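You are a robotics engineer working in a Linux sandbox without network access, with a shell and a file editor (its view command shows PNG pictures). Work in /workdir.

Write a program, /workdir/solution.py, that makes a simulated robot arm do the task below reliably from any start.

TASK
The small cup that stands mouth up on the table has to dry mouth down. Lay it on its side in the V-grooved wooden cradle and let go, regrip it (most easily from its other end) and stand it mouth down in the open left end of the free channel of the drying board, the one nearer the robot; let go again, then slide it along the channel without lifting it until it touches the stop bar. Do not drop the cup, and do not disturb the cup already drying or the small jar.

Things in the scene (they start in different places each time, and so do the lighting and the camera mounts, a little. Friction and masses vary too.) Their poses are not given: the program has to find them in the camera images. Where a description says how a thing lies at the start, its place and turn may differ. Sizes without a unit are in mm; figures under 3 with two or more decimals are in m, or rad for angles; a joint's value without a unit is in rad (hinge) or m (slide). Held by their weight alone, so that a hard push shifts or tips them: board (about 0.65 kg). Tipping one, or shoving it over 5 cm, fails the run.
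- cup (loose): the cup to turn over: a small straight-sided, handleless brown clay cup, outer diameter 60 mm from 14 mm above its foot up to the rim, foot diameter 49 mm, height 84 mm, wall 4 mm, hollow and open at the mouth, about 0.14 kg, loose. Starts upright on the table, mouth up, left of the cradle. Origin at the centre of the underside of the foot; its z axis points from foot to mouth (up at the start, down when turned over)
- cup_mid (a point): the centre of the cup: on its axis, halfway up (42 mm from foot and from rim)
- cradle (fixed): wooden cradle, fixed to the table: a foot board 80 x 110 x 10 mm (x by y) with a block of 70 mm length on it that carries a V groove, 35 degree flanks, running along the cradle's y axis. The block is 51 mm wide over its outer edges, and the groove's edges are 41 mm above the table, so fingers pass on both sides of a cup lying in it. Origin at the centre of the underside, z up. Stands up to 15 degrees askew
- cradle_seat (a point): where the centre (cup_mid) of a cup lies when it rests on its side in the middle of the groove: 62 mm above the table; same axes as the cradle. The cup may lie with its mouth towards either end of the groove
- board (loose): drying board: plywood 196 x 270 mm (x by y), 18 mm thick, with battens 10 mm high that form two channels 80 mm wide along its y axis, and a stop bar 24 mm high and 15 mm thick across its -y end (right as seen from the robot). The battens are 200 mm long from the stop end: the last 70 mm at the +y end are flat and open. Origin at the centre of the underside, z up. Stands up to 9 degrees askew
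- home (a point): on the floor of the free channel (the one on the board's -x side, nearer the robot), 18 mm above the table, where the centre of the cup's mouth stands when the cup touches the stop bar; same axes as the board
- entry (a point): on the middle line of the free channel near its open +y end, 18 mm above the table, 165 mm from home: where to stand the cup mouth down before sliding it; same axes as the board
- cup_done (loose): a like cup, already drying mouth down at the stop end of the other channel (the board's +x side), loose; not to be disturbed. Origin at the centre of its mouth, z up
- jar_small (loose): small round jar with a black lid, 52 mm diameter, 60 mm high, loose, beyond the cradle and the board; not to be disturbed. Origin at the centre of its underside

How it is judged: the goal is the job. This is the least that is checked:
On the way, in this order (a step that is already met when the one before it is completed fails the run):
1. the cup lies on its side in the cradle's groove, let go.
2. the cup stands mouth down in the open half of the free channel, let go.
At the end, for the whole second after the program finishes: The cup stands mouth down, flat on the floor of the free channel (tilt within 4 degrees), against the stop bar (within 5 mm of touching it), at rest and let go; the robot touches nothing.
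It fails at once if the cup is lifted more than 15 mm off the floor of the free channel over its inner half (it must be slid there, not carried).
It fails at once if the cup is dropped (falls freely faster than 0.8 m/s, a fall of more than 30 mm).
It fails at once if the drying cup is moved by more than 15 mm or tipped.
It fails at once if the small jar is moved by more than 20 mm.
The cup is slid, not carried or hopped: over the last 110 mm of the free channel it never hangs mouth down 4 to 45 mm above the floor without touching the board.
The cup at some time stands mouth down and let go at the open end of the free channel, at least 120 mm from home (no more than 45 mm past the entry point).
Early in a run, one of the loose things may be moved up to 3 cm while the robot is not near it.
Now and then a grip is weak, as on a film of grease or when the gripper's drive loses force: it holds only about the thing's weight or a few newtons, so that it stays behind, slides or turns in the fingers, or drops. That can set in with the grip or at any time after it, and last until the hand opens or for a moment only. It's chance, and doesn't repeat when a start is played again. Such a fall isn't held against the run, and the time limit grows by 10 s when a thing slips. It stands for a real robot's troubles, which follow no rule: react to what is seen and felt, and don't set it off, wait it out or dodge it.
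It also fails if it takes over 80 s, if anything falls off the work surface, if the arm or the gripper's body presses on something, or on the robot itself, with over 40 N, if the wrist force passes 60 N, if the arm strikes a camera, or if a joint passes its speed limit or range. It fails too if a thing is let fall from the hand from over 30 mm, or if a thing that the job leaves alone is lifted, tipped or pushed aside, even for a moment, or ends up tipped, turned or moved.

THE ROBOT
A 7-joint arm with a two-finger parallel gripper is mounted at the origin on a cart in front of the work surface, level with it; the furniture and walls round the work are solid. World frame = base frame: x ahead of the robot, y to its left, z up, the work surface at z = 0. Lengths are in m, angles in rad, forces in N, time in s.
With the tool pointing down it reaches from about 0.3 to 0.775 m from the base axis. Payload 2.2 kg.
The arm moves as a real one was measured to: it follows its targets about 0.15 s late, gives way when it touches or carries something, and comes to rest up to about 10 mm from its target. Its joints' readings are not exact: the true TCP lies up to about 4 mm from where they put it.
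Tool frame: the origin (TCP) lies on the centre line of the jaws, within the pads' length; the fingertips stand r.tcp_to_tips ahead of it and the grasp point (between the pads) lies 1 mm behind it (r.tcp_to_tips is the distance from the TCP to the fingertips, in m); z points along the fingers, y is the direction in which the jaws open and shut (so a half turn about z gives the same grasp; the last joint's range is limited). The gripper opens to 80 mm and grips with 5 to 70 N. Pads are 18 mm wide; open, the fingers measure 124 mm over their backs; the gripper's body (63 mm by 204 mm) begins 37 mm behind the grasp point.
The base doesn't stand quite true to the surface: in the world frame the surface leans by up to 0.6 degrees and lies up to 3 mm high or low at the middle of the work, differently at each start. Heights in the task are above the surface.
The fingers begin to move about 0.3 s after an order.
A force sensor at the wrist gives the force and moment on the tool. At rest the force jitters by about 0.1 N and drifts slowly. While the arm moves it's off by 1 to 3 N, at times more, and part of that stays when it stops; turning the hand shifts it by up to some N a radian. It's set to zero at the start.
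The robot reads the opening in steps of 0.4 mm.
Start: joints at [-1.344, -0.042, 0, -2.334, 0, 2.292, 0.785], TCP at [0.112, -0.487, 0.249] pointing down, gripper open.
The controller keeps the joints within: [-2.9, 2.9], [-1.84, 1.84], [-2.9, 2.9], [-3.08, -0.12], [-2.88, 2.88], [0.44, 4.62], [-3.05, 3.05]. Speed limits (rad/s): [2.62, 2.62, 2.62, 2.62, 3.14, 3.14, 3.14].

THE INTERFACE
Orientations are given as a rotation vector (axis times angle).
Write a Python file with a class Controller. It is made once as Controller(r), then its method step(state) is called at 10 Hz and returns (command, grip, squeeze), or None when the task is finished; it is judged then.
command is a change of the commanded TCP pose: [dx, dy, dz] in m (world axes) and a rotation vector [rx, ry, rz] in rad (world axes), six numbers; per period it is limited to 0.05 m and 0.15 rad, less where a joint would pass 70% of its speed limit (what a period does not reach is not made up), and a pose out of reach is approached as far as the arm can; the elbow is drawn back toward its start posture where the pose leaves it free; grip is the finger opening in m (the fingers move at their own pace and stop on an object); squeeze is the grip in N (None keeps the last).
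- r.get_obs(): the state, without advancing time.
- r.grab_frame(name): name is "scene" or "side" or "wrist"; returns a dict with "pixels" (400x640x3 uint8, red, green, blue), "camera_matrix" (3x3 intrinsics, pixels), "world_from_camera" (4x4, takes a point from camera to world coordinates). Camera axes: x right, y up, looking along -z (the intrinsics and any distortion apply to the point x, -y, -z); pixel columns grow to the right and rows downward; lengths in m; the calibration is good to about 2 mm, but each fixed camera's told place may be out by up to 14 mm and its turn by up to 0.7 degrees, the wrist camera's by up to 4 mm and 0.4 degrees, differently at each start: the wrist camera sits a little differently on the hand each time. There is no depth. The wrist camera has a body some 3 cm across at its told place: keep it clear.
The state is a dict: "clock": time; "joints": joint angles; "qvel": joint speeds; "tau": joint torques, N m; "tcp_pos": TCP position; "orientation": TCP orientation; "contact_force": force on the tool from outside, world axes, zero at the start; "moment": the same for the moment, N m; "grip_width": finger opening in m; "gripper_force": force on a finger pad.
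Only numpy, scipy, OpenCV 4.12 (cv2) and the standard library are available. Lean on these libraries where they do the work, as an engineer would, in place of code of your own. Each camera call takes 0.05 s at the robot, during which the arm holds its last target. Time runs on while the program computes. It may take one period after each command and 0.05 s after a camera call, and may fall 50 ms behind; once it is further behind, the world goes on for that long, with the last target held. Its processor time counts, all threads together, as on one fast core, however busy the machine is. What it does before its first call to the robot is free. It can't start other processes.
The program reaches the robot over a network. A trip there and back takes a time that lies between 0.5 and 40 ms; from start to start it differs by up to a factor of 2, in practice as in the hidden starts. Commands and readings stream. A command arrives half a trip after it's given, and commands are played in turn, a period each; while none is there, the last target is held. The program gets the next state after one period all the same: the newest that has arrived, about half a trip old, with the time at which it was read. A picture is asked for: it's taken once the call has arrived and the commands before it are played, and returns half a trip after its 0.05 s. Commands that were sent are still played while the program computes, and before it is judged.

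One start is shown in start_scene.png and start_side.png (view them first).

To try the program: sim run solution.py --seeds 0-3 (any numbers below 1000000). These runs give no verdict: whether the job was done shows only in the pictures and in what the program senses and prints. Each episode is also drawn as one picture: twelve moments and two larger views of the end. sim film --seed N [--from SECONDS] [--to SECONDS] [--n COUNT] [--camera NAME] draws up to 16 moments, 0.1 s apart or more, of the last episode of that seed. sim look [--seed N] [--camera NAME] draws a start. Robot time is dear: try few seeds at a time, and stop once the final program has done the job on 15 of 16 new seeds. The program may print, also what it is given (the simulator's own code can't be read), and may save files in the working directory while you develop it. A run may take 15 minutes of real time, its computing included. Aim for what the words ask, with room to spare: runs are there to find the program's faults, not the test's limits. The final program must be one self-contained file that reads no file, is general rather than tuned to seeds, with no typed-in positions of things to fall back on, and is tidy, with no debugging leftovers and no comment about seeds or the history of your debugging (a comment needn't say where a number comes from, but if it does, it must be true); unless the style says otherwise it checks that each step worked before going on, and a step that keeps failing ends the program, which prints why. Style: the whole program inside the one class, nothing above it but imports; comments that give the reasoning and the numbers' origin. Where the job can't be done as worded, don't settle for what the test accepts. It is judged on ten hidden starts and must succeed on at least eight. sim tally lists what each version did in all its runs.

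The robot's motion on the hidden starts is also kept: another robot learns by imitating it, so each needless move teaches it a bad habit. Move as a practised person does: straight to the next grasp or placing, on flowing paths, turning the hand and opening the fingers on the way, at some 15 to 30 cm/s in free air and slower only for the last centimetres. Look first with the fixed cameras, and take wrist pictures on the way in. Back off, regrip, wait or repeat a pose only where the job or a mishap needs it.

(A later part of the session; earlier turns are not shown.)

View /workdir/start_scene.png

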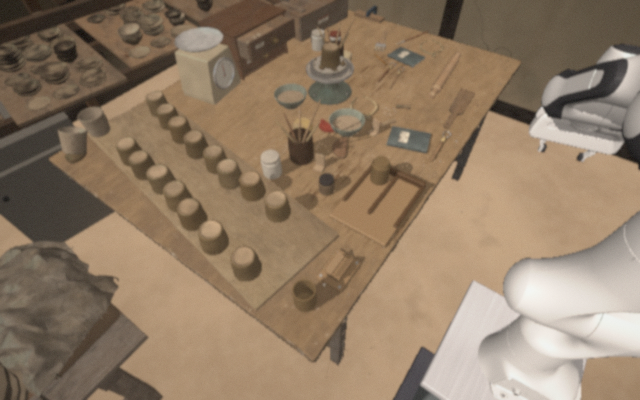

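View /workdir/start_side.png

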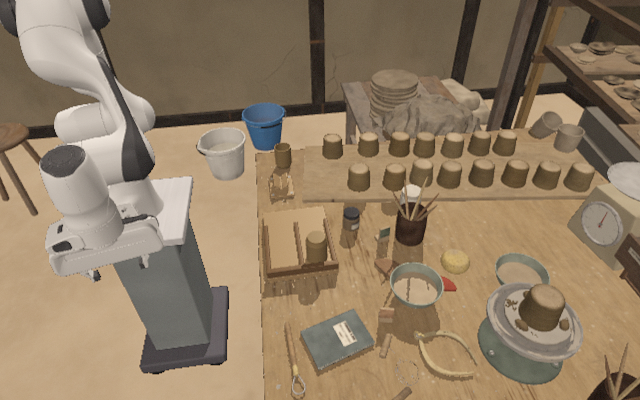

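```bash
cd /workdir; cat > ed.py <<'E'
import re
class Ed:
    def __init__(e): e.s=open('solution.py').read()
    def rep(e,a,b):
        assert e.s.count(a)==1,(e.s.count(a),a); e.s=e.s.replace(a,b)
    def fn(e,name,new):
        m=re.search(r'    def %s\(.*?(?=\n\n    (def |@|# ---)|\n*\Z)'%name,e.s,re.S); assert m,name
        e.s=e.s[:m.start()]+new.strip('\n')+e.s[m.end():]
    def save(e): open('solution.py','w').write(e.s); open('dev.py','w').write(e.s+open('devtail.py').read())
E
cat > edit2.py <<'E'
from ed import *
e=Ed()
e.rep('''[0.0038, -0.0402, -0.0049], [0.0038, 0.0402, -0.0049]]''','''[0.0, -0.0373, 0.0], [0.0, 0.0373, 0.0]]''')
e.rep('''        dark = -(0.05 if name == "side" else 0.008) * green
''','''        # Highlights are compressed, red first, which adds about 0.045 at a red of 232.
        olive -= 0.001 * np.maximum(smooth[..., 0] - 187, 0)
        dark = -(0.05 if name == "side" else 0.012) * green
''')
e.rep('''    METRIC = np.array([1, 1, 1, 0.14, 0.2])     # the path length that a radian counts for
    MAX_TURN = 0.125                            # per period; the interface allows 0.15
''','''    METRIC = np.array([1, 1, 1, 0.14, 0.2])     # the path length that a radian counts for
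    # Yaw and lean per period. The wrist joints turn up to twice as fast as the hand leans, and
    # must stay under the 0.22 a period at which commands are cut short.
    MAX_TURN = np.array([0.13, 0.095])
''')
e.rep("np.linalg.norm(legs[:, 3:], axis=1)","np.linalg.norm(legs[:, 3:] / self.MAX_TURN, axis=1)")
e.rep('''            progress = min(np.interp(speed * self.PERIOD, length, ahead),
                           np.interp(self.MAX_TURN, angle, ahead))
''','''            progress = min(np.interp(speed * self.PERIOD, length, ahead), np.interp(1, angle, ahead))
''')
e.rep('''            if self.hold is not None and self.state["grip_width"] < 0.045:
                return False
''','''            if self.hold is not None and not (self.gripping() and self.state["gripper_force"] > weak):
                return False
''')
e.rep('''        progress = speed = 0.0
''','''        weak = self.state["gripper_force"] - self.SQUEEZE / 2
        progress = speed = 0.0
''')
e.rep("as does a bump or the loss of the cup.","as does a bump or a failing grip.")
e.rep('''        self.state = None
''','''        self.backdrop = None            # the scene camera's first picture
        self.state = None
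''')
e.rep("light=green, grey=blue - red, cup=dark + olive, board=dark - olive)","light=green, grey=blue - red, cup=dark + olive, board=dark - olive,\n                               ignored=[])")
e.rep("            return self.clear_area(view)\n","            return self.clear_area(view, view.ignored)\n")
e.rep('''        self.find("cup", views, [left], (0.12, 0.14), 0.005)
''','''        self.find("cup", views, [left], (0.12, 0.14), 0.005)
        self.backdrop = views[0]
        self.backdrop.ignored = [self.get("cup")]
''')
e.s=e.s.replace('grasp(cradled)','grasp()').replace('grasp(self, cradled)','grasp(self)').replace('pick(way_in, cradled)','pick(way_in)')
e.rep('''        return np.r_[cup[:3] + along * self.turn(cup)[:, 2], cup[3], lean]''','''        return self.world(np.r_[cup[:3] + along * self.turn(cup)[:, 2], cup[3], lean])''')
e.fn('way_from_start','''
    def way_from_start(self):
        """An arc round the base, over the board and the cradle, with pictures in passing."""
        start, seen = self.trail[-1], set()

        def route():
            grasp = self.grasp()
            bend = np.r_[0.85 * grasp[0], 0.8 * start[1], start[2], 0.45 * start[3], 0.4 * grasp[4]]
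            return [bend, self.behind(grasp, 0.30, -0.07), self.behind(grasp, 0.08), grasp]

        def look(*names):
            view = self.picture("wrist")
            seen.update(name for name in names if self.track(name, view))
            return True

        def align_side():
            # With the board just measured from close by, this calibrates the side camera.
            self.track("board", self.picture("side"), may_have_moved="board" not in seen)
            return True

        return route, [(0.54, lambda: look("board")), (0.42, lambda: look("cradle", "board")),
                       (0.32, lambda: look("cradle")), (0.24, align_side),
                       (0.17, lambda: look("cradle", "cup")), (0.06, self.see_cup)]
''')
e.fn('way_over_cup','''
    def way_over_cup(self):
        """A hop from the mouth end to the foot end, the fingertips just clearing the cup."""
        rise = self.behind(self.trail[-1], 0.02, 0.045)
        return (lambda: [rise, self.behind(self.grasp(), 0.03, 0.045), self.grasp()],
                [(0.12, self.see_cup)])
''')
e.fn('way_from_above','''
    def way_from_above(self):
        """Down from the lookout, turning while the hand is still high over everything."""
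        return (lambda: [self.behind(self.grasp(), 0.05, 0.14), self.behind(self.grasp(), 0.05, 0.10),
                         self.behind(self.grasp(), 0.04, 0.02), self.grasp()],
                [(0.08, self.see_cup)])

    def see_cup(self):
        return self.track("cup", self.picture("wrist"))

    def gripping(self):
        return abs(self.state["grip_width"] - 2 * self.CUP_RADIUS) < 0.008
''')
e.fn('pick','''
    def pick(self, way_in):
        """Goes to the cup, correcting by the wrist camera, and grips. True if it is held."""
        if not (yield from self.move(*way_in())):
            return False
        self.opening = 0.0
        for tick in range(15):
            gap = self.state["grip_width"]
            # The hand settles during the 0.3 s that the fingers take to start, which is also
            # a free moment to see whether the board is still where it was.
            yield self.command(self.grasp(), trimming=tick < 3)
            if tick == 2 and self.attitude() != "up":
                self.track("board", self.picture("side"))
            if gap < 0.07 and abs(gap - self.state["grip_width"]) < 0.0005:
                break
        if not self.gripping() or self.state["gripper_force"] < self.SQUEEZE / 2:
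            return False
        tool, cup = self.tool_now(), self.get("cup")
        x, _, z = (self.world(cup)[:3] - tool[:3, 3]) @ tool[:3, :3]
        self.hold = np.array([x, z, cup[4] - self.hand_pose(tool)[4]])
        return True
''')
e.fn('carry','''
    def carry(self, target):
        """Takes the held cup to a target pose and lets go. True if it got there.

        If the cup shifts in the fingers it is measured anew and put down at the target or
        where it came from, whichever the hand reaches more easily.
        """
        def effort(place):
            too_steep = abs(place[4] - self.hold[2]) > self.MAX_LEAN + 0.15
            return too_steep + self.distance(self.hand_for(place))

        origin, place = self.get("cup"), target
        for attempt in range(4):
            end = self.behind(self.hand_for(place), 0, 0.012 if attempt else 0.004)
            # In a full swing the cup's far end passes 74 mm below the TCP and must clear the
            # cradle: control poses at 150 mm take the TCP to about 125 mm.
            lift, above = self.trail[-1].copy(), end.copy()
            lift[2] = above[2] = min(0.15, max(lift[2], end[2] + 0.5 * self.distance(end)))
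            checks = [(left, self.hold_is_unchanged) for left in (0.28, 0.07)
                      if left < self.distance(end)]
            if (yield from self.move(lambda: [lift, above, end], checks)):
                yield from self.set_down(place)
                return place is target
            yield from self.wait(2)
            if not self.gripping():
                self.reset("cup", self.held_cup(self.tool_now(), self.hold), 0)
                return False
            print("The grip gave way; putting the cup down.")
            self.hold = self.fit_hold([self.picture(name) for name in ("wrist", "side")])[1]
            place = min((target, origin), key=effort)
        raise RuntimeError("the cup cannot be put down")
''')
e.rep("self.carry(self.entry if onward else self.seat)","self.carry(self.entry() if onward else self.seat())")
e.fn('check_hold','''
    def hold_is_unchanged(self):
        """False if the wrist picture fits the cup clearly better elsewhere in the hand."""
        views = [self.picture("wrist")]
        score = self.fit_hold(views, degrees=0, reach=0.004)[0]
        return score > 0.8 or score > self.fit_hold(views)[0] - 0.2
''')
e.rep('''        pose[2] += 0.003                # the travel that the lagging arm still had to make
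''','''        # Ease off, or the springy arm would dip towards the cup as the fingers open.
        pose[2] = max(pose[2], self.state["tcp_pos"][2] - 0.003)
''')
e.rep("< 3.5 and pose","< 3 and pose");e.rep("# 3.5 N is","# 3 N is")
e.fn('slide','''
    def slide(self):
        """Drops behind the cup and pushes it to the stop bar. True if it is seen to be there."""
        def pusher(y):
            """The hand's pose when the fingertips touch a cup that stands at y."""
            return self.world(self.on("board", self.CHANNEL_X, y + self.PUSH_REACH, self.PUSH_Z,
                                      self.SLANT))

        def cup_y():
            return self.local("board", self.get("cup")[:3])[1]

        def narrow():
            self.opening = self.PUSH_GAP
            return True

        ready = pusher(cup_y() + 0.012)
        route = [self.behind(ready, 0, 0.03), ready]
        if self.distance(ready) > 0.08:     # after a mishap the hand has to pass over the cup
            route[:1] = [self.behind(self.trail[-1], 0.02, 0.04), self.behind(ready, 0.02, 0.10),
                         self.behind(ready, 0.02, 0.04)]
        events = [(0.03, narrow), (0.002, lambda: self.see_cup() and self.in_channel())]
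        if not (yield from self.move(lambda: route, events)):
            return False
        yield from self.wait(10, until=lambda: self.state["grip_width"] < 2 * self.CUP_RADIUS)
        y, forces = self.HOME_Y + 0.012, []
        if not (yield from self.move(lambda: [pusher(y)], top_speed=0.12)):
            return False
        # Creep until the bar is felt. 2 N is well short of shifting the board and its two cups.
        while y > self.HOME_Y - 0.014:
            y -= 0.8 * self.CREEP * self.PERIOD
            yield self.command(pusher(y), trimming=False)
            forces.append(self.state["contact_force"] @ self.turn(self.get("board"))[:, 1])
            if min(forces[-2:]) - np.median(forces[:8]) > 2:
                break
        self.reset("cup", self.mouth_down(self.CHANNEL_X, self.HOME_Y), 0)
        clear = pusher(self.HOME_Y + 0.02)
        yield from self.move(lambda: [clear, self.behind(clear, 0.04)])
        return self.see_cup() and self.in_channel() and cup_y() < self.HOME_Y + 0.005
''')
e.fn('entry','''
    def entry(self):
        return self.mouth_down(self.CHANNEL_X, self.ENTRY_Y)

    def mouth_down(self, x, y):
        return self.on("board", x, y, self.FLOOR_Z + self.CUP_HALF, np.pi)
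''')
e.rep('''self.on("board", -self.CHANNEL_X, self.HOME_Y, self.FLOOR_Z + self.CUP_HALF, np.pi)''','self.mouth_down(-self.CHANNEL_X, self.HOME_Y)')
e.fn('recover','''
    def recover(self, reason):
        """Opens the hand, rises to look down on where the cup was, and finds it again."""
        print(f"Looking again: {reason}.")
        self.opening, self.hold = self.OPEN, None
        yield from self.wait(12, until=lambda: self.state["grip_width"] > 0.064)
        here, lost = self.trail[-1], self.get("cup")
        # Leaning 19 degrees points the wrist camera straight down, 40 mm left of the TCP.
        lookout = np.array([lost[0], lost[1] - 0.04, 0.22, 0, np.radians(-19)])
        rise = np.r_[self.behind(here, 0.03)[:2], 0.2, here[3:]]
        yield from self.move(lambda: [self.behind(here, 0.03, 0.03), rise, lookout])
        yield from self.wait(3)
        self.find_loose_cup(lost)
        return self.way_from_above
''')
e.rep('''    def move(self, route''','''    def distance(self, pose):
        return np.linalg.norm((pose - self.trail[-1]) * self.METRIC)

    def wait(self, periods, until=lambda: False):
        for _ in range(periods):
            if until():
                return
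            yield self.command(self.trail[-1], trimming=False)

    def move(self, route''')
e.fn('search','''
    def search(self, name, views, poses, shifts, step):
        """The best mean match over the pictures and its pose. Ties go to the smaller shift."""
        scores = np.mean([self.match(name, v, poses, shifts, step) for v in views], axis=0)
        scores -= 2 * np.linalg.norm(shifts, axis=1)
        pose, shift = np.unravel_index(scores.argmax(), scores.shape)
        return scores.max(), poses[pose] + np.r_[shifts[shift], 0, 0]
''')
e.fn('track','''
    def track(self, name, view, may_have_moved=True):
        """Looks for a thing within 48 mm of where it should be. True if it is there."""
        before, belief = self.get(name), (self.mean.copy(), self.cov.copy())
        turns = [0] if name == "cup" else [0, -4, 4]
        score, seen = self.search(name, [view], self.turned(before, turns),
                                  self.grid(0.048, 0.048, 0.004), 0.004)
        if score < 0.5:
            return False
        if name != "cradle" and may_have_moved:
            self.reset(name, seen, [0.01, 0.01, 0.001, 0, 0] if name == "cup"
                       else [0.01, 0.01, 0, 0.05, 0])
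            self.refine(name, view, seen)
            if name == "cup" or np.linalg.norm((self.get(name) - before) * self.METRIC) > 0.005:
                return True
            self.mean, self.cov = belief    # the board has not moved: earlier pictures still count
        self.refine(name, view, seen)
        return True

    def fit_hold(self, views, degrees=104, reach=0.016):
        """The score and the hold that fit best, if the cup may have pivoted and slid so far."""
        tool, (x, z, lean) = views[0].tool, self.hold
        poses = [self.held_cup(tool, [x * np.cos(a) - z * np.sin(a), z * np.cos(a) + x * np.sin(a),
                                      lean + a])
                 for a in np.radians(sorted(range(-degrees, degrees + 1, 8), key=abs))]
        shifts = self.grid(reach, reach, 0.004)[:, [0, 2, 1]] @ tool[:3, :3].T
        score, cup = self.search("cup", views, poses, shifts, 0.004)
        return score, self.hold_of(tool, cup)

    def support(self, points):
        """The height of what a cup would rest on at each point."""
        on_board = np.all(np.abs(self.local("board", points))[:, :2] < [0.098, 0.135], axis=1)
        on_block = np.all(np.abs(self.local("cradle", points))[:, :2] < [0.026, 0.035], axis=1)
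        return np.maximum(on_board * self.FLOOR_Z, on_block * (self.SEAT_Z - self.CUP_RADIUS))

    def find_loose_cup(self, lost):
        """Finds the cup, standing either way up or lying, within 0.2 m of where it was lost."""
        def resting(place, yaws):
            return ([np.r_[place + [0, 0, self.CUP_HALF], 0, lean] for lean in (0, np.pi)]
                    + [np.r_[place + [0, 0, self.CUP_RADIUS], yaw, np.pi / 2] for yaw in yaws])

        views = [self.picture(name) for name in ("wrist", "side", "scene")]
        yaws, found = np.radians(range(-90, 90, 15)), []
        # Tile by tile, as the silhouette depends on the direction from which it is seen.
        for tile in self.grid(0.16, 0.16, 0.08) + [lost[0], lost[1], 0]:
            poses, shifts = resting(tile, yaws), self.grid(0.04, 0.04, 0.008)
            shifts[:, 2] = self.support(tile + shifts)
            wrist, side, scene, old = (self.match("cup", view, poses, shifts, 0.008)
                                       for view in views + [self.backdrop])
            # What looked like a cup at the start already is one of the other cups.
            scores = 0.5 * wrist + 0.25 * (side + scene) - np.maximum(old - 0.2, 0)
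            pose, shift = np.unravel_index(scores.argmax(), scores.shape)
            found.append((scores.max(), tile + shifts[shift], poses[pose][3]))
        _, place, yaw = max(found, key=lambda f: f[0])
        yaws = yaw + np.radians([half + a for half in (0, 180) for a in (0, -7, 7, -14, 14)])
        shifts = np.vstack([self.grid(0.014, 0.014, 0.002) + [0, 0, z]
                            for z in (-0.008, 0, 0.008, 0.016)])
        score, cup = self.search("cup", views[:1] + views, resting(place, yaws), shifts, 0.002)
        if score < 0.35:
            raise RuntimeError("the cup is not to be seen")
        lying = cup[4] == np.pi / 2
        self.reset("cup", cup, [0.01, 0.01, 0.005, 0.15 * lying, 0.1 * lying])
        for view in views:
            self.refine("cup", view, self.get("cup"))
        # The last joint allows yaws from -3.4 to 1.8; beyond that the hand is turned half round.
        cup = self.get("cup")
        cup[3] = (cup[3] + 3.4) % (2 * np.pi) - 3.4
        self.reset("cup", self.mirrored(cup) if cup[3] > 1.8 else cup, 0)
''')
e.rep('''        tool, cup = self.tool_now(), self.get("cup")
        x, _, z = (self.world(cup)[:3] - tool[:3, 3]) @ tool[:3, :3]
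        self.hold = np.array([x, z, cup[4] - self.hand_pose(tool)[4]])
''','''        self.hold = self.hold_of(self.tool_now(), self.get("cup"))
''')
e.rep('''    def held_cup(self''','''    def hold_of(self, tool, cup):
        x, _, z = (self.world(cup)[:3] - tool[:3, 3]) @ tool[:3, :3]
        return np.array([x, z, cup[4] - self.hand_pose(tool)[4]])

    def held_cup(self''')
e.save()
E
python3 edit2.py && sim run dev.py --seeds 10 && python3 show.py 1 tp && python3 show.py 1 l 7.5 99
```

View /workdir/pics/o.png

```text
seed 10: ran (21.28 s, 0.63 s of it while the program computed)
  peaks (forces smoothed over 0.04 s; joint_speed as a share of its limit): {'wrist_N': 4.22, 'joint_speed': 0.69}
  printed:
    The cup stands mouth down against the stop bar.
    log 1
seed 10 drawn, picture: /workdir/pics/film_17_10.png
1 run
0.00    fit board scene 1 [ 0.5163 -0.3038  0.     -0.056   0.    ] tab [-0.     -0.0001  0.0002] cam [0.003  0.0021 0.0029] [0.]
0.00    fit board side 2 [ 0.515  -0.2964  0.     -0.0503  0.    ] tab [ 0.0005 -0.0004 -0.0006] cam [0.003  0.0021 0.0029] [0.]
0.00    fit cradle scene 1 [ 0.4545 -0.0814  0.      0.1767  0.    ] tab [ 0.0004 -0.0003 -0.0005] cam [0.003  0.0021 0.0029] [0.]
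0.00    fit cradle side 2 [ 0.4552 -0.0832  0.      0.1749  0.    ] tab [ 0.0004 -0.0012  0.0019] cam [0.003  0.0021 0.0029] [0.]
0.00    fit cup scene 1 [0.4606 0.0601 0.042  0.1749 0.    ] tab [ 0.0004 -0.0012  0.0018] cam [0.003  0.0021 0.0029] [0.]
0.00    fit cup side 2 [0.4605 0.0604 0.042  0.1749 0.    ] tab [ 0.0004 -0.0013  0.0023] cam [0.003  0.0021 0.0029] [0.]
2.41 search board [3] 0.97 [ 0.5184 -0.3147  0.     -0.0529  0.    ]
2.41    fit board wrist 3 [ 0.5176 -0.3126  0.     -0.0484  0.    ] tab [ 0.0032 -0.0025 -0.0006] cam [0.003  0.0021 0.0028] [0.0163]
2.88 search cradle [4] 0.95 [ 0.4557 -0.0888  0.      0.1752  0.    ]
2.88    fit cradle wrist 4 [ 0.4557 -0.0848  0.      0.1752  0.    ] tab [ 0.0032 -0.0025 -0.0006] cam [0.003  0.0021 0.0028] [0.0163]
2.88 search board [4] 1.00 [ 0.5176 -0.3126  0.     -0.0484  0.    ]
2.88    fit board wrist 4 [ 0.5184 -0.312   0.     -0.0456  0.    ] tab [ 0.0034 -0.0009 -0.0006] cam [0.0031 0.0022 0.0028] [0.031]
2.88    fit board wrist 4 [ 0.5173 -0.3131  0.     -0.0504  0.    ] tab [ 0.0034 -0.001  -0.0006] cam [0.0033 0.0021 0.0029] [0.077]
3.24 search cradle [5] 0.93 [ 0.4518 -0.0928  0.      0.1752  0.    ]
3.24    fit cradle wrist 5 [ 0.4551 -0.0948  0.      0.1757  0.    ] tab [ 0.0042 -0.001  -0.0001] cam [0.0032 0.0022 0.0028] [0.0312]
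3.60 search board [6] 0.92 [ 0.5176 -0.3162  0.     -0.0471  0.    ]
3.60    fit board side 6 [ 0.5176 -0.3124  0.     -0.0481  0.    ] tab [ 0.0042 -0.0015  0.0001] cam [0.0033 0.0022 0.0029] [0.0392]
3.86 search cradle [7] 0.89 [ 0.455  -0.0948  0.      0.1054  0.    ]
3.86    fit cradle wrist 7 [ 0.4556 -0.0944  0.      0.1754  0.    ] tab [ 0.0044 -0.0012  0.0003] cam [0.0033 0.0021 0.0029] [0.0309]
3.86 search cup [7] 0.99 [0.4602 0.0497 0.042  0.1749 0.    ]
3.86    fit cup wrist 7 [0.4605 0.0496 0.0418 0.1749 0.    ] tab [ 0.0042 -0.0012 -0.0001] cam [0.0033 0.0021 0.0029] [0.036]
4.32 search cup [8] 0.95 [0.4685 0.0296 0.0418 0.1749 0.    ]
4.32    fit cup wrist 8 [0.4679 0.029  0.0416 0.1749 0.    ] tab [ 0.0038 -0.0014 -0.0007] cam [0.0033 0.0022 0.0029] [0.0505]
6.28 search cup [9] 0.99 [0.481  0.0165 0.071  0.1776 0.1688]
7.33 search cup [10] 0.74 [ 0.4585 -0.0636  0.0974  0.176   1.1373]
7.33 search cup [10] 0.83 [ 0.4568 -0.0542  0.0929  0.176   0.8581]
10.50 search cup [11] 0.96 [ 0.4555 -0.0947  0.062   0.1744  1.5708]
10.50    fit cup wrist 11 [ 0.4565 -0.0955  0.0617  0.1744  1.5708] tab [ 0.0035 -0.0013 -0.0005] cam [0.0033 0.0022 0.0029] [0.0585]
11.87 search board [12] 0.86 [ 0.5175 -0.3129  0.     -0.0504  0.    ]
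11.87    fit board side 12 [ 0.518  -0.3138  0.     -0.0546  0.    ] tab [ 0.0035 -0.0016 -0.0005] cam [0.0033 0.0022 0.0029] [0.0565]
11.87    fit board side 12 [ 0.5175 -0.3129  0.     -0.0507  0.    ] tab [ 0.0035 -0.0017 -0.0004] cam [0.0033 0.0022 0.0029] [0.0596]
12.83 search cup [13] 0.99 [ 0.4724 -0.1138  0.1006  0.1467  1.7057]
13.90 search cup [14] 0.97 [ 0.4712 -0.1936  0.0992  0.0127  2.6804]
15.97 search cup [15] 0.77 [ 0.4794 -0.2357  0.06   -0.0507  3.1416]
15.97    fit cup wrist 15 [ 0.4777 -0.2361  0.0606 -0.0507  3.1416] tab [ 0.004  -0.0017 -0.0009] cam [0.0033 0.0022 0.003 ] [0.0542]
19.93 search cup [16] 0.99 [ 0.4711 -0.4004  0.06   -0.0505  3.1416]
19.93    fit cup wrist 16 [ 0.4712 -0.4032  0.0603 -0.0505  3.1416] tab [ 0.004  -0.0017 -0.0015] cam [0.0033 0.0022 0.003 ] [0.06]
7.50 carry/move     [447.9 -44.9 111. ] e [-3.6 17.8 12.8] [10. 45.] F [ 0.6  0.6 -0.4] g 59.7 40 
7.60 carry/move     [447.5 -50.  107.8] e [-3.6 15.3 17.9] [10. 48.] F [ 1.8 -0.6  0.7] g 59.7 40 
7.70 carry/move     [445.9 -55.8 101.6] e [-4.9 10.8 18.7] [10. 49.] F [ 1.4 -1.5  0.3] g 59.7 40 
7.80 carry/move     [444.9 -59.1  92.4] e [-5.8  8.2 15.1] [10. 50.] F [ 1.2 -0.2 -0.6] g 59.7 40 
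7.90 carry/move     [445.6 -61.   83.3] e [-5.1  6.5 10.1] [10. 50.] F [ 0.7 -1.1 -2.2] g 59.7 40 
8.00 carry/move     [447.5 -62.7  76.4] e [-3.1  4.8  6.1] [10. 50.] F [ 0.8 -1.6 -1.6] g 59.7 40 
8.10 carry/move     [449.7 -64.5  71.9] e [-1.   3.   1.7] [10. 50.] F [ 1.2  0.1 -0.6] g 59.7 40 
8.20 carry/set_down [451.8 -66.1  69.8] e [1.2 1.4 1.6] [10. 50.] F [ 0.8  0.1 -0.5] g 59.7 40 
8.30 carry/set_down [452.8 -67.4  69.4] e [2.2 0.1 3.2] [10. 50.] F [ 1.2 -0.6 -0.3] g 59.7 40 
8.40 carry/set_down [453.2 -67.8  69.5] e [ 2.5 -0.3  5.3] [10. 50.] F [ 1.3 -0.7 -0.5] g 59.7 40 
8.50 carry/set_down [453.1 -67.9  69.1] e [ 2.4 -0.4  6.9] [10. 50.] F [ 0.5 -0.6  1.4] g 59.7 40 
8.60 carry/set_down [452.9 -68.1  68.8] e [ 2.2 -0.6  3. ] [10. 50.] F [-0.3 -0.2  3.5] g 59.7 40 
8.70 carry/set_down [452.8 -68.1  68.8] e [ 2.2 -0.6  2.9] [10. 50.] F [-0.8 -0.2  4.3] g 59.7 40 
8.80 carry/set_down [452.9 -68.2  68.9] e [ 2.2 -0.7  3.1] [10. 50.] F [ 0.2 -0.8  0.2] g 59.7 40 
8.90 carry/set_down [452.9 -68.4  69. ] e [ 2.2 -0.9  3.1] [10. 50.] F [ 0.6 -0.5 -0.2] g 59.7 40 
9.00 pick/move      [452.9 -68.8  69. ] e [ 2.4 -2.5 -2.5] [10. 50.] F [ 1.1 -0.4  0.3] g 65.0 0 
9.10 pick/move      [453.  -69.   69.3] e [  2.6  -3.2 -11.4] [10. 47.] F [ 1.1 -0.9  0.4] g 74.5 0 
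9.20 pick/move      [453.4 -68.8  69.7] e [  2.8  -1.6 -20. ] [10. 43.] F [ 1.  -0.5 -0.1] g 79.4 0 
9.30 pick/move      [455.3 -68.8  71.9] e [  4.2   1.3 -24.4] [10. 38.] F [ 0.9 -1.  -0.9] g 79.8 0 
9.40 pick/move      [459.1 -68.4  77.8] e [  7.4   4.9 -23.2] [10. 32.] F [ 0.5 -0.6 -0.2] g 80.1 0 
9.50 pick/move      [462.4 -69.8  86.1] e [ 10.1   6.9 -18.4] [10. 27.] F [ 1.  -1.2  0.2] g 80.1 0 
9.60 pick/move      [463.1 -75.   94.5] e [ 10.2   5.3 -12.6] [10. 21.] F [ 1.4 -0.   0.9] g 80.1 0 
9.70 pick/move      [461.9 -81.1 100.9] e [ 8.3  2.9 -8.1] [10. 16.] F [ 0.6 -0.9  0.4] g 80.1 0 
9.80 pick/move      [460.4 -85.9 105. ] e [ 6.2  1.8 -5.5] [10. 10.] F [-0.1 -2.1  1.2] g 80.1 0 
9.90 pick/move      [459.7 -89.7 107.3] e [ 4.8  1.7 -4.1] [10.  5.] F [ 1.8 -0.1  0.2] g 80.1 0 
10.00 pick/move      [459.8 -92.5 108.6] e [ 4.3  2.6 -3.1] [10. -1.] F [-0.1  0.4 -0.8] g 80.1 0 
10.10 pick/move      [459.8 -95.3 109.5] e [ 3.6  3.4 -2.1] [10. -6.] F [ 0.8 -0.7  0.3] g 80.1 0 
10.20 pick/move      [459.3 -98.6 109.8] e [ 2.5  3.8 -1.2] [ 10. -11.] F [ 1.3 -0.2 -0.2] g 80.1 0 
10.30 pick/move      [ 458.2 -103.9  110.5] e [0.8 2.  0.7] [ 10. -17.] F [ 1.1 -0.7  1. ] g 80.1 0 
10.40 pick/move      [ 455.6 -108.8  112.3] e [-2.5  0.5  4.2] [ 10. -22.] F [ 3.1 -0.9 -0.1] g 80.1 0 
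10.50 pick/move      [ 453.7 -112.   114.1] e [-5.3  0.8  8.8] [ 10. -28.] F [ 1.9 -1.8 -0.2] g 80.1 0 
10.67 pick/move      [ 453.9 -116.2  113. ] e [-5.8 -0.3 11.2] [ 10. -33.] F [ 1.  -1.9 -0.3] g 80.1 0 
10.77 pick/move      [ 454.5 -116.2  110.1] e [-5.8  2.4 13.3] [ 10. -39.] F [ 0.6 -1.2  1. ] g 80.1 0 
10.87 pick/move      [ 454.4 -116.6  106.9] e [-6.3  3.9 16.5] [ 10. -44.] F [-0.4  0.6 -0. ] g 80.1 0 
10.97 pick/move      [ 454.3 -119.7  102.8] e [-6.6  1.1 18.8] [ 10. -47.] F [ 2.3  1.4 -0.7] g 80.1 0 
11.07 pick/move      [ 454.4 -123.2   96.8] e [-6.4 -2.9 18.8] [ 10. -49.] F [ 0.1 -0.7 -0.6] g 80.1 0 
11.17 pick/move      [ 455.2 -125.1   88.7] e [-5.5 -5.8 15.9] [ 10. -50.] F [ 1.3 -1.   0.6] g 80.1 0 
11.27 pick/move      [ 456.6 -124.6   80.1] e [-3.9 -6.4 11.3] [ 10. -50.] F [ 1.3 -0.7 -0.4] g 80.1 0 
11.37 pick/move      [ 458.3 -122.2   73. ] e [-2.  -4.9  7.1] [ 10. -50.] F [ 0.7 -0.7  0.2] g 80.1 0 
11.47 pick/move      [ 460.1 -119.3   68.3] e [-0.2 -2.2  2.9] [ 10. -50.] F [ 1.7  0.4 -0.8] g 80.1 0 
11.57 pick           [ 461.5 -117.    65.9] e [1.2 0.1 0.5] [ 10. -50.] F [ 1.9  0.2 -0.2] g 80.1 0 
11.67 pick           [ 462.2 -116.    65.3] e [ 1.9  1.2 -0.1] [ 10. -50.] F [ 1.1  0.6 -0.5] g 80.1 0 
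11.77 pick           [ 462.5 -116.2   66.1] e [2.1 0.9 0.7] [ 10. -50.] F [ 1.4  0.2 -0.2] g 80.1 0 
11.87 pick           [ 462.2 -117.1   67. ] e [1.9 0.  1.7] [ 10. -50.] F [ 1.4 -0.2  0.1] g 80.1 0 
12.03 pick           [ 462.  -117.9   67.6] e [ 1.7 -0.7  2.2] [ 10. -50.] F [ 1.5  0.  -0.3] g 68.4 0 
12.13 pick           [ 461.3 -117.6   68.1] e [ 1.  -0.5  2.7] [ 10. -50.] F [ 0.8 -0.2 -1. ] g 60.1 40 
12.23 carry/move     [ 461.4 -117.4   68.1] e [ 1.  -0.1 -3.3] [ 10. -50.] F [-0.1 -0.9  0.2] g 60.1 40 
12.33 carry/move     [ 461.5 -117.2   68.3] e [  1.    1.7 -14.2] [ 10. -49.] F [ 0.2 -0.5 -0.6] g 60.1 40 
12.43 carry/move     [ 462.2 -116.7   68.9] e [  1.1   6.4 -26.6] [  9. -45.] F [ 0.6 -0.1 -0.8] g 60.1 40 
12.53 carry/move     [ 463.9 -117.    71.4] e [  1.9  13.  -36.1] [  9. -40.] F [ 0.6 -0.1 -2.6] g 59.0 40 
12.63 carry/move     [ 467.8 -119.9   79.9] e [  4.9  17.2 -35.3] [  8. -35.] F [ 1.5  0.9 -2.7] g 59.0 40 
12.73 carry/move     [ 472.9 -126.5   94.5] e [  9.1  17.6 -26.2] [  7. -29.] F [ 2.4  0.1 -0.8] g 59.0 40 
12.83 carry/move     [ 475.4 -134.9  108.9] e [ 10.6  16.2 -16. ] [  6. -24.] F [ 1.8 -0.8 -1. ] g 59.0 40 
13.00 carry/move     [ 474.5 -140.7  123.6] e [ 8.8 17.4 -4.3] [  5. -18.] F [ 2.1  0.5 -0.5] g 59.0 40 
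13.10 carry/move     [ 473.2 -143.   125.4] e [ 6.6 22.1 -4.8] [  5. -13.] F [ 0.8  0.3 -1.2] g 59.0 40 
13.20 carry/move     [ 473.  -150.4  124.8] e [ 5.4 21.8 -6.7] [ 4. -8.] F [ 0.   0.5 -1.3] g 59.0 40 
13.30 carry/move     [ 473.5 -158.5  125.5] e [ 5.  20.7 -6.8] [ 3. -2.] F [ 1.8 -1.1 -0.5] g 59.0 40 
13.40 carry/move     [ 474.1 -165.8  127.2] e [ 4.7 20.4 -5.1] [2. 3.] F [ 0.6 -0.1 -0.6] g 59.0 40 
13.50 carry/move     [ 474.3 -172.5  128.7] e [ 4.  20.7 -2.8] [2. 9.] F [ 1.4  0.  -0.1] g 59.0 40 
13.60 carry/move     [ 474.1 -179.5  129.4] e [ 2.9 20.7 -0.6] [ 1. 14.] F [ 1.5 -1.8 -0.6] g 59.0 40 
13.70 carry/move     [ 473.8 -186.8  129. ] e [ 1.6 20.5  1.5] [-0. 20.] F [ 0.9  0.1 -1. ] g 59.0 40 
13.80 carry/move     [ 473.3 -193.7  128.1] e [ 0.2 20.6  4.3] [-1. 25.] F [ 1.2 -1.5 -2.2] g 59.0 40 
13.90 carry/move     [ 472.  -199.8  128. ] e [-1.9 21.5  9.7] [-2. 30.] F [ 1.5 -0.2 -1.8] g 59.0 40 
14.07 carry/move     [ 470.4 -207.   126.5] e [-4.2 19.4 14.2] [-2. 34.] F [ 1.1 -1.2 -1.3] g 59.0 40 
14.17 carry/move     [ 469.6 -210.   123.3] e [-5.4 19.7 17. ] [-3. 37.] F [ 1.1 -1.7 -0.7] g 59.0 40 
14.27 carry/move     [ 468.9 -214.4  117.5] e [-6.4 17.2 16.7] [-3. 38.] F [ 0.9  0.1 -1.2] g 59.0 40 
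14.37 carry/move     [ 468.8 -218.5  110.2] e [-6.6 14.  14. ] [-3. 39.] F [-0.4  0.  -1.3] g 59.0 40 
14.47 carry/move     [ 470.3 -221.9  103.5] e [-5.2 11.1 11.1] [-3. 39.] F [ 1.5 -1.7 -1.9] g 59.0 40 
14.57 carry/move     [ 472.2 -224.8   98.3] e [-3.3  8.2  8.1] [-3. 39.] F [ 1.2 -0.1 -1.3] g 59.0 40 
14.67 carry/set_down [ 473.9 -227.6   94.3] e [-1.6  5.4  6.2] [-3. 39.] F [ 1.4 -0.2 -1.5] g 59.0 40 
14.77 carry/set_down [ 475.2 -230.2   91.6] e [-0.3  2.8  5.5] [-3. 39.] F [ 0.9  0.  -2. ] g 59.0 40 
14.87 carry/set_down [ 476.3 -232.2   90. ] e [0.8 0.8 3. ] [-3. 39.] F [0.2 0.2 3.8] g 59.0 40 
14.97 carry/set_down [ 477.4 -233.5   90. ] e [ 1.9 -0.5  3. ] [-3. 39.] F [ 1.1 -0.3  1.3] g 59.0 40 
15.07 carry/set_down [ 477.9 -233.8   90. ] e [ 2.4 -0.9  3. ] [-3. 39.] F [ 1.  -0.3  0.8] g 59.0 40 
15.17 carry/set_down [ 478.  -233.9   90. ] e [ 2.5 -0.9  3. ] [-3. 39.] F [ 1.3 -0.4  0.4] g 59.0 40 
15.27 slide/move     [ 477.8 -234.3   90. ] e [ 2.  -7.3  2.9] [-3. 39.] F [ 1.1 -0.4 -0.2] g 64.6 0 
15.37 slide/move     [ 477.8 -234.6   90. ] e [  1.4 -19.6   3.7] [-3. 40.] F [ 1.4 -1.3  0.2] g 74.1 0 
15.47 slide/move     [ 478.4 -233.    89.7] e [  1.2 -32.8   7.5] [-3. 40.] F [ 0.6 -1.1  0.7] g 79.4 0 
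15.57 slide/move     [ 480.3 -226.4   88.7] e [  2.7 -34.8  12.9] [-3. 40.] F [ 2.  -2.   0.5] g 79.8 0 
15.67 slide/move     [ 482.  -212.7   85.7] e [  4.2 -25.   16.3] [-3. 40.] F [ 0.5 -1.3  1.6] g 80.1 0 
15.77 slide/move     [ 482.3 -197.6   80.7] e [  4.4 -11.4  16.4] [-3. 40.] F [ 1.1 -1.1  1.5] g 80.1 0 
15.87 slide/move     [ 481.3 -188.8   74.7] e [ 3.4 -3.  14.1] [-3. 40.] F [3.  0.7 0.6] g 80.1 0 
15.97 slide/move     [ 478.6 -186.7   68.5] e [ 0.7 -1.   9.8] [-3. 40.] F [ 1.2 -0.4  0.9] g 74.5 0 
16.12 slide/move     [ 475.4 -187.1   62.2] e [-2.2  4.6  3.5] [-3. 40.] F [ 1.3 -0.9 -0.1] g 59.3 0 
16.23 slide/move     [ 475.6 -187.3   61.2] e [-1.4 16.4  2.5] [-3. 40.] F [ 1.2 -0.9  0.3] g 49.5 0 
16.32 slide/move     [ 475.8 -189.6   61.4] e [-0.6 26.1  2.7] [-3. 40.] F [1.2 0.1 0.1] g 39.3 0 
16.43 slide/move     [ 475.1 -197.3   62.8] e [-0.7 30.4  4. ] [-3. 40.] F [ 2.2  1.4 -0.3] g 29.5 1 
16.52 slide/move     [ 473.9 -209.2   63.9] e [-1.3 30.5  5. ] [-3. 40.] F [ 1.5 -0.4  0.6] g 24.6 0 
16.62 slide/move     [ 472.9 -222.1   63.7] e [-1.7 29.6  4.8] [-3. 40.] F [0.8 0.3 1.1] g 24.2 0 
16.73 slide/move     [ 472.3 -234.7   63.4] e [-1.7 29.   4.4] [-3. 40.] F [ 1.4 -0.1  1. ] g 24.2 0 
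16.82 slide/move     [ 472.  -246.5   63.1] e [-1.4 29.2  4.1] [-3. 40.] F [0.7 0.7 1.3] g 24.2 0 
16.93 slide/move     [ 471.7 -257.8   62.8] e [-1.2 29.8  3.7] [-3. 40.] F [ 1.6 -0.4  1.1] g 23.8 0 
17.02 slide/move     [ 471.3 -269.1   62.5] e [-0.9 30.5  3.4] [-3. 40.] F [1.2 0.4 0.5] g 23.8 0 
17.12 slide/move     [ 471.  -280.7   62.3] e [-0.6 30.9  3.1] [-3. 40.] F [-0.1 -0.6  0.9] g 23.8 0 
17.23 slide/move     [ 470.6 -292.4   62.1] e [-0.5 31.2  2.9] [-3. 40.] F [1.4 0.3 1.4] g 23.8 0 
17.32 slide/move     [ 470.1 -304.1   61.9] e [-0.4 29.5  2.6] [-3. 40.] F [ 0.3 -0.8  0.3] g 23.8 0 
17.43 slide/move     [ 469.7 -315.8   61.7] e [-0.5 24.9  2.4] [-3. 40.] F [ 2.6 -0.9  2.2] g 23.8 0 
17.52 slide/move     [ 469.3 -326.8   61.3] e [-0.6 18.8  2. ] [-3. 40.] F [ 2.  -0.   0.6] g 23.8 0 
17.62 slide/move     [ 469.1 -335.6   60.7] e [-0.6 13.5  1.4] [-3. 40.] F [ 0.1 -0.8  0.1] g 23.8 0 
17.73 slide/move     [ 469.4 -341.4   59.8] e [-0.3  9.   0.5] [-3. 40.] F [ 0.3 -1.   0.9] g 23.8 0 
17.82 slide          [ 470. -345.   59.] e [ 0.4  7.  -0.3] [-3. 40.] F [ 1.3 -0.1  1.1] g 23.8 0 
17.93 slide          [ 470.5 -347.2   58.5] e [ 1.   6.4 -0.8] [-3. 40.] F [ 1.5 -0.9  0.4] g 23.8 0 
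18.02 slide          [ 470.8 -348.5   58.3] e [ 1.4  6.7 -1. ] [-3. 40.] F [ 1.4 -0.4  1. ] g 23.8 0 
18.12 slide          [ 471.  -349.8   58.3] e [ 1.6  7.  -1. ] [-3. 40.] F [ 1.2 -0.5  0.6] g 23.8 0 
18.23 slide          [ 470.9 -351.3   58.4] e [ 1.7  7.2 -0.9] [-3. 40.] F [ 1.3 -0.9  0.2] g 23.8 0 
18.32 slide          [ 470.8 -352.9   58.3] e [ 1.6  7.2 -1. ] [-3. 40.] F [ 1.4 -0.3  0.4] g 23.8 0 
18.43 slide          [ 470.7 -354.6   58.3] e [ 1.6  7.1 -1. ] [-3. 40.] F [ 1.2 -0.4  0.7] g 23.8 0 
18.52 slide          [ 470.7 -356.2   58.4] e [ 1.7  7.1 -1. ] [-3. 40.] F [ 1.4 -0.6  0.3] g 23.8 0 
18.62 slide          [ 470.6 -357.7   58.3] e [ 1.7  7.1 -1. ] [-3. 40.] F [ 1.2 -0.4  0. ] g 23.8 0 
18.73 slide          [ 470.6 -359.3   58.4] e [ 1.7  7.1 -1. ] [-3. 40.] F [ 1.3 -0.1  0.1] g 23.8 0 
18.82 slide          [ 470.5 -360.9   58.3] e [ 1.7  7.1 -1. ] [-3. 40.] F [ 1.1 -0.2 -0.2] g 23.8 0 
18.93 slide          [ 470.7 -361.5   58.3] e [ 2.   8.1 -1.1] [-3. 40.] F [0.6 1.6 1.3] g 23.8 1 
19.02 slide          [ 470.9 -362.    58.4] e [ 2.3  9.2 -0.9] [-3. 40.] F [0.9 1.7 0.6] g 23.8 1 
19.12 slide/move     [ 470.9 -363.2   58.4] e [ 2.   2.  -1.2] [-3. 40.] F [1.2 1.6 0.5] g 23.8 1 
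19.23 slide/move     [ 471.  -364.9   58.4] e [  1.5 -11.3  -3.9] [-3. 40.] F [1.7 0.4 0.7] g 23.8 1 
19.32 slide/move     [ 471.2 -365.2   58.3] e [  0.9 -25.9 -11.1] [-3. 40.] F [1.  0.4 0.8] g 23.8 1 
19.43 slide/move     [ 472.2 -363.6   58.1] e [  1.5 -33.2 -18. ] [-3. 40.] F [ 1.1 -1.8  0.9] g 23.8 0 
19.52 slide/move     [ 475.8 -356.    57.4] e [  4.8 -31.4 -24. ] [-3. 40.] F [-0.1 -2.   0.1] g 23.8 0 
19.62 slide/move     [ 480.8 -344.    59.7] e [  9.7 -23.2 -25.7] [-3. 40.] F [ 0.8 -0.5 -0.2] g 23.8 0 
19.73 slide/move     [ 483.4 -334.7   66.2] e [ 12.1 -16.4 -22. ] [-3. 40.] F [ 3.   1.3 -0.9] g 23.8 0 
19.82 slide/move     [ 482.7 -329.5   74. ] e [ 11.3 -12.7 -15.9] [-3. 40.] F [1.7 0.1 1.8] g 23.8 0 
19.93                [ 480.  -326.2   80.7] e [ 8.6 -9.4 -9.3] [-3. 40.] F [ 1.2 -1.7  0.3] g 23.8 0
```

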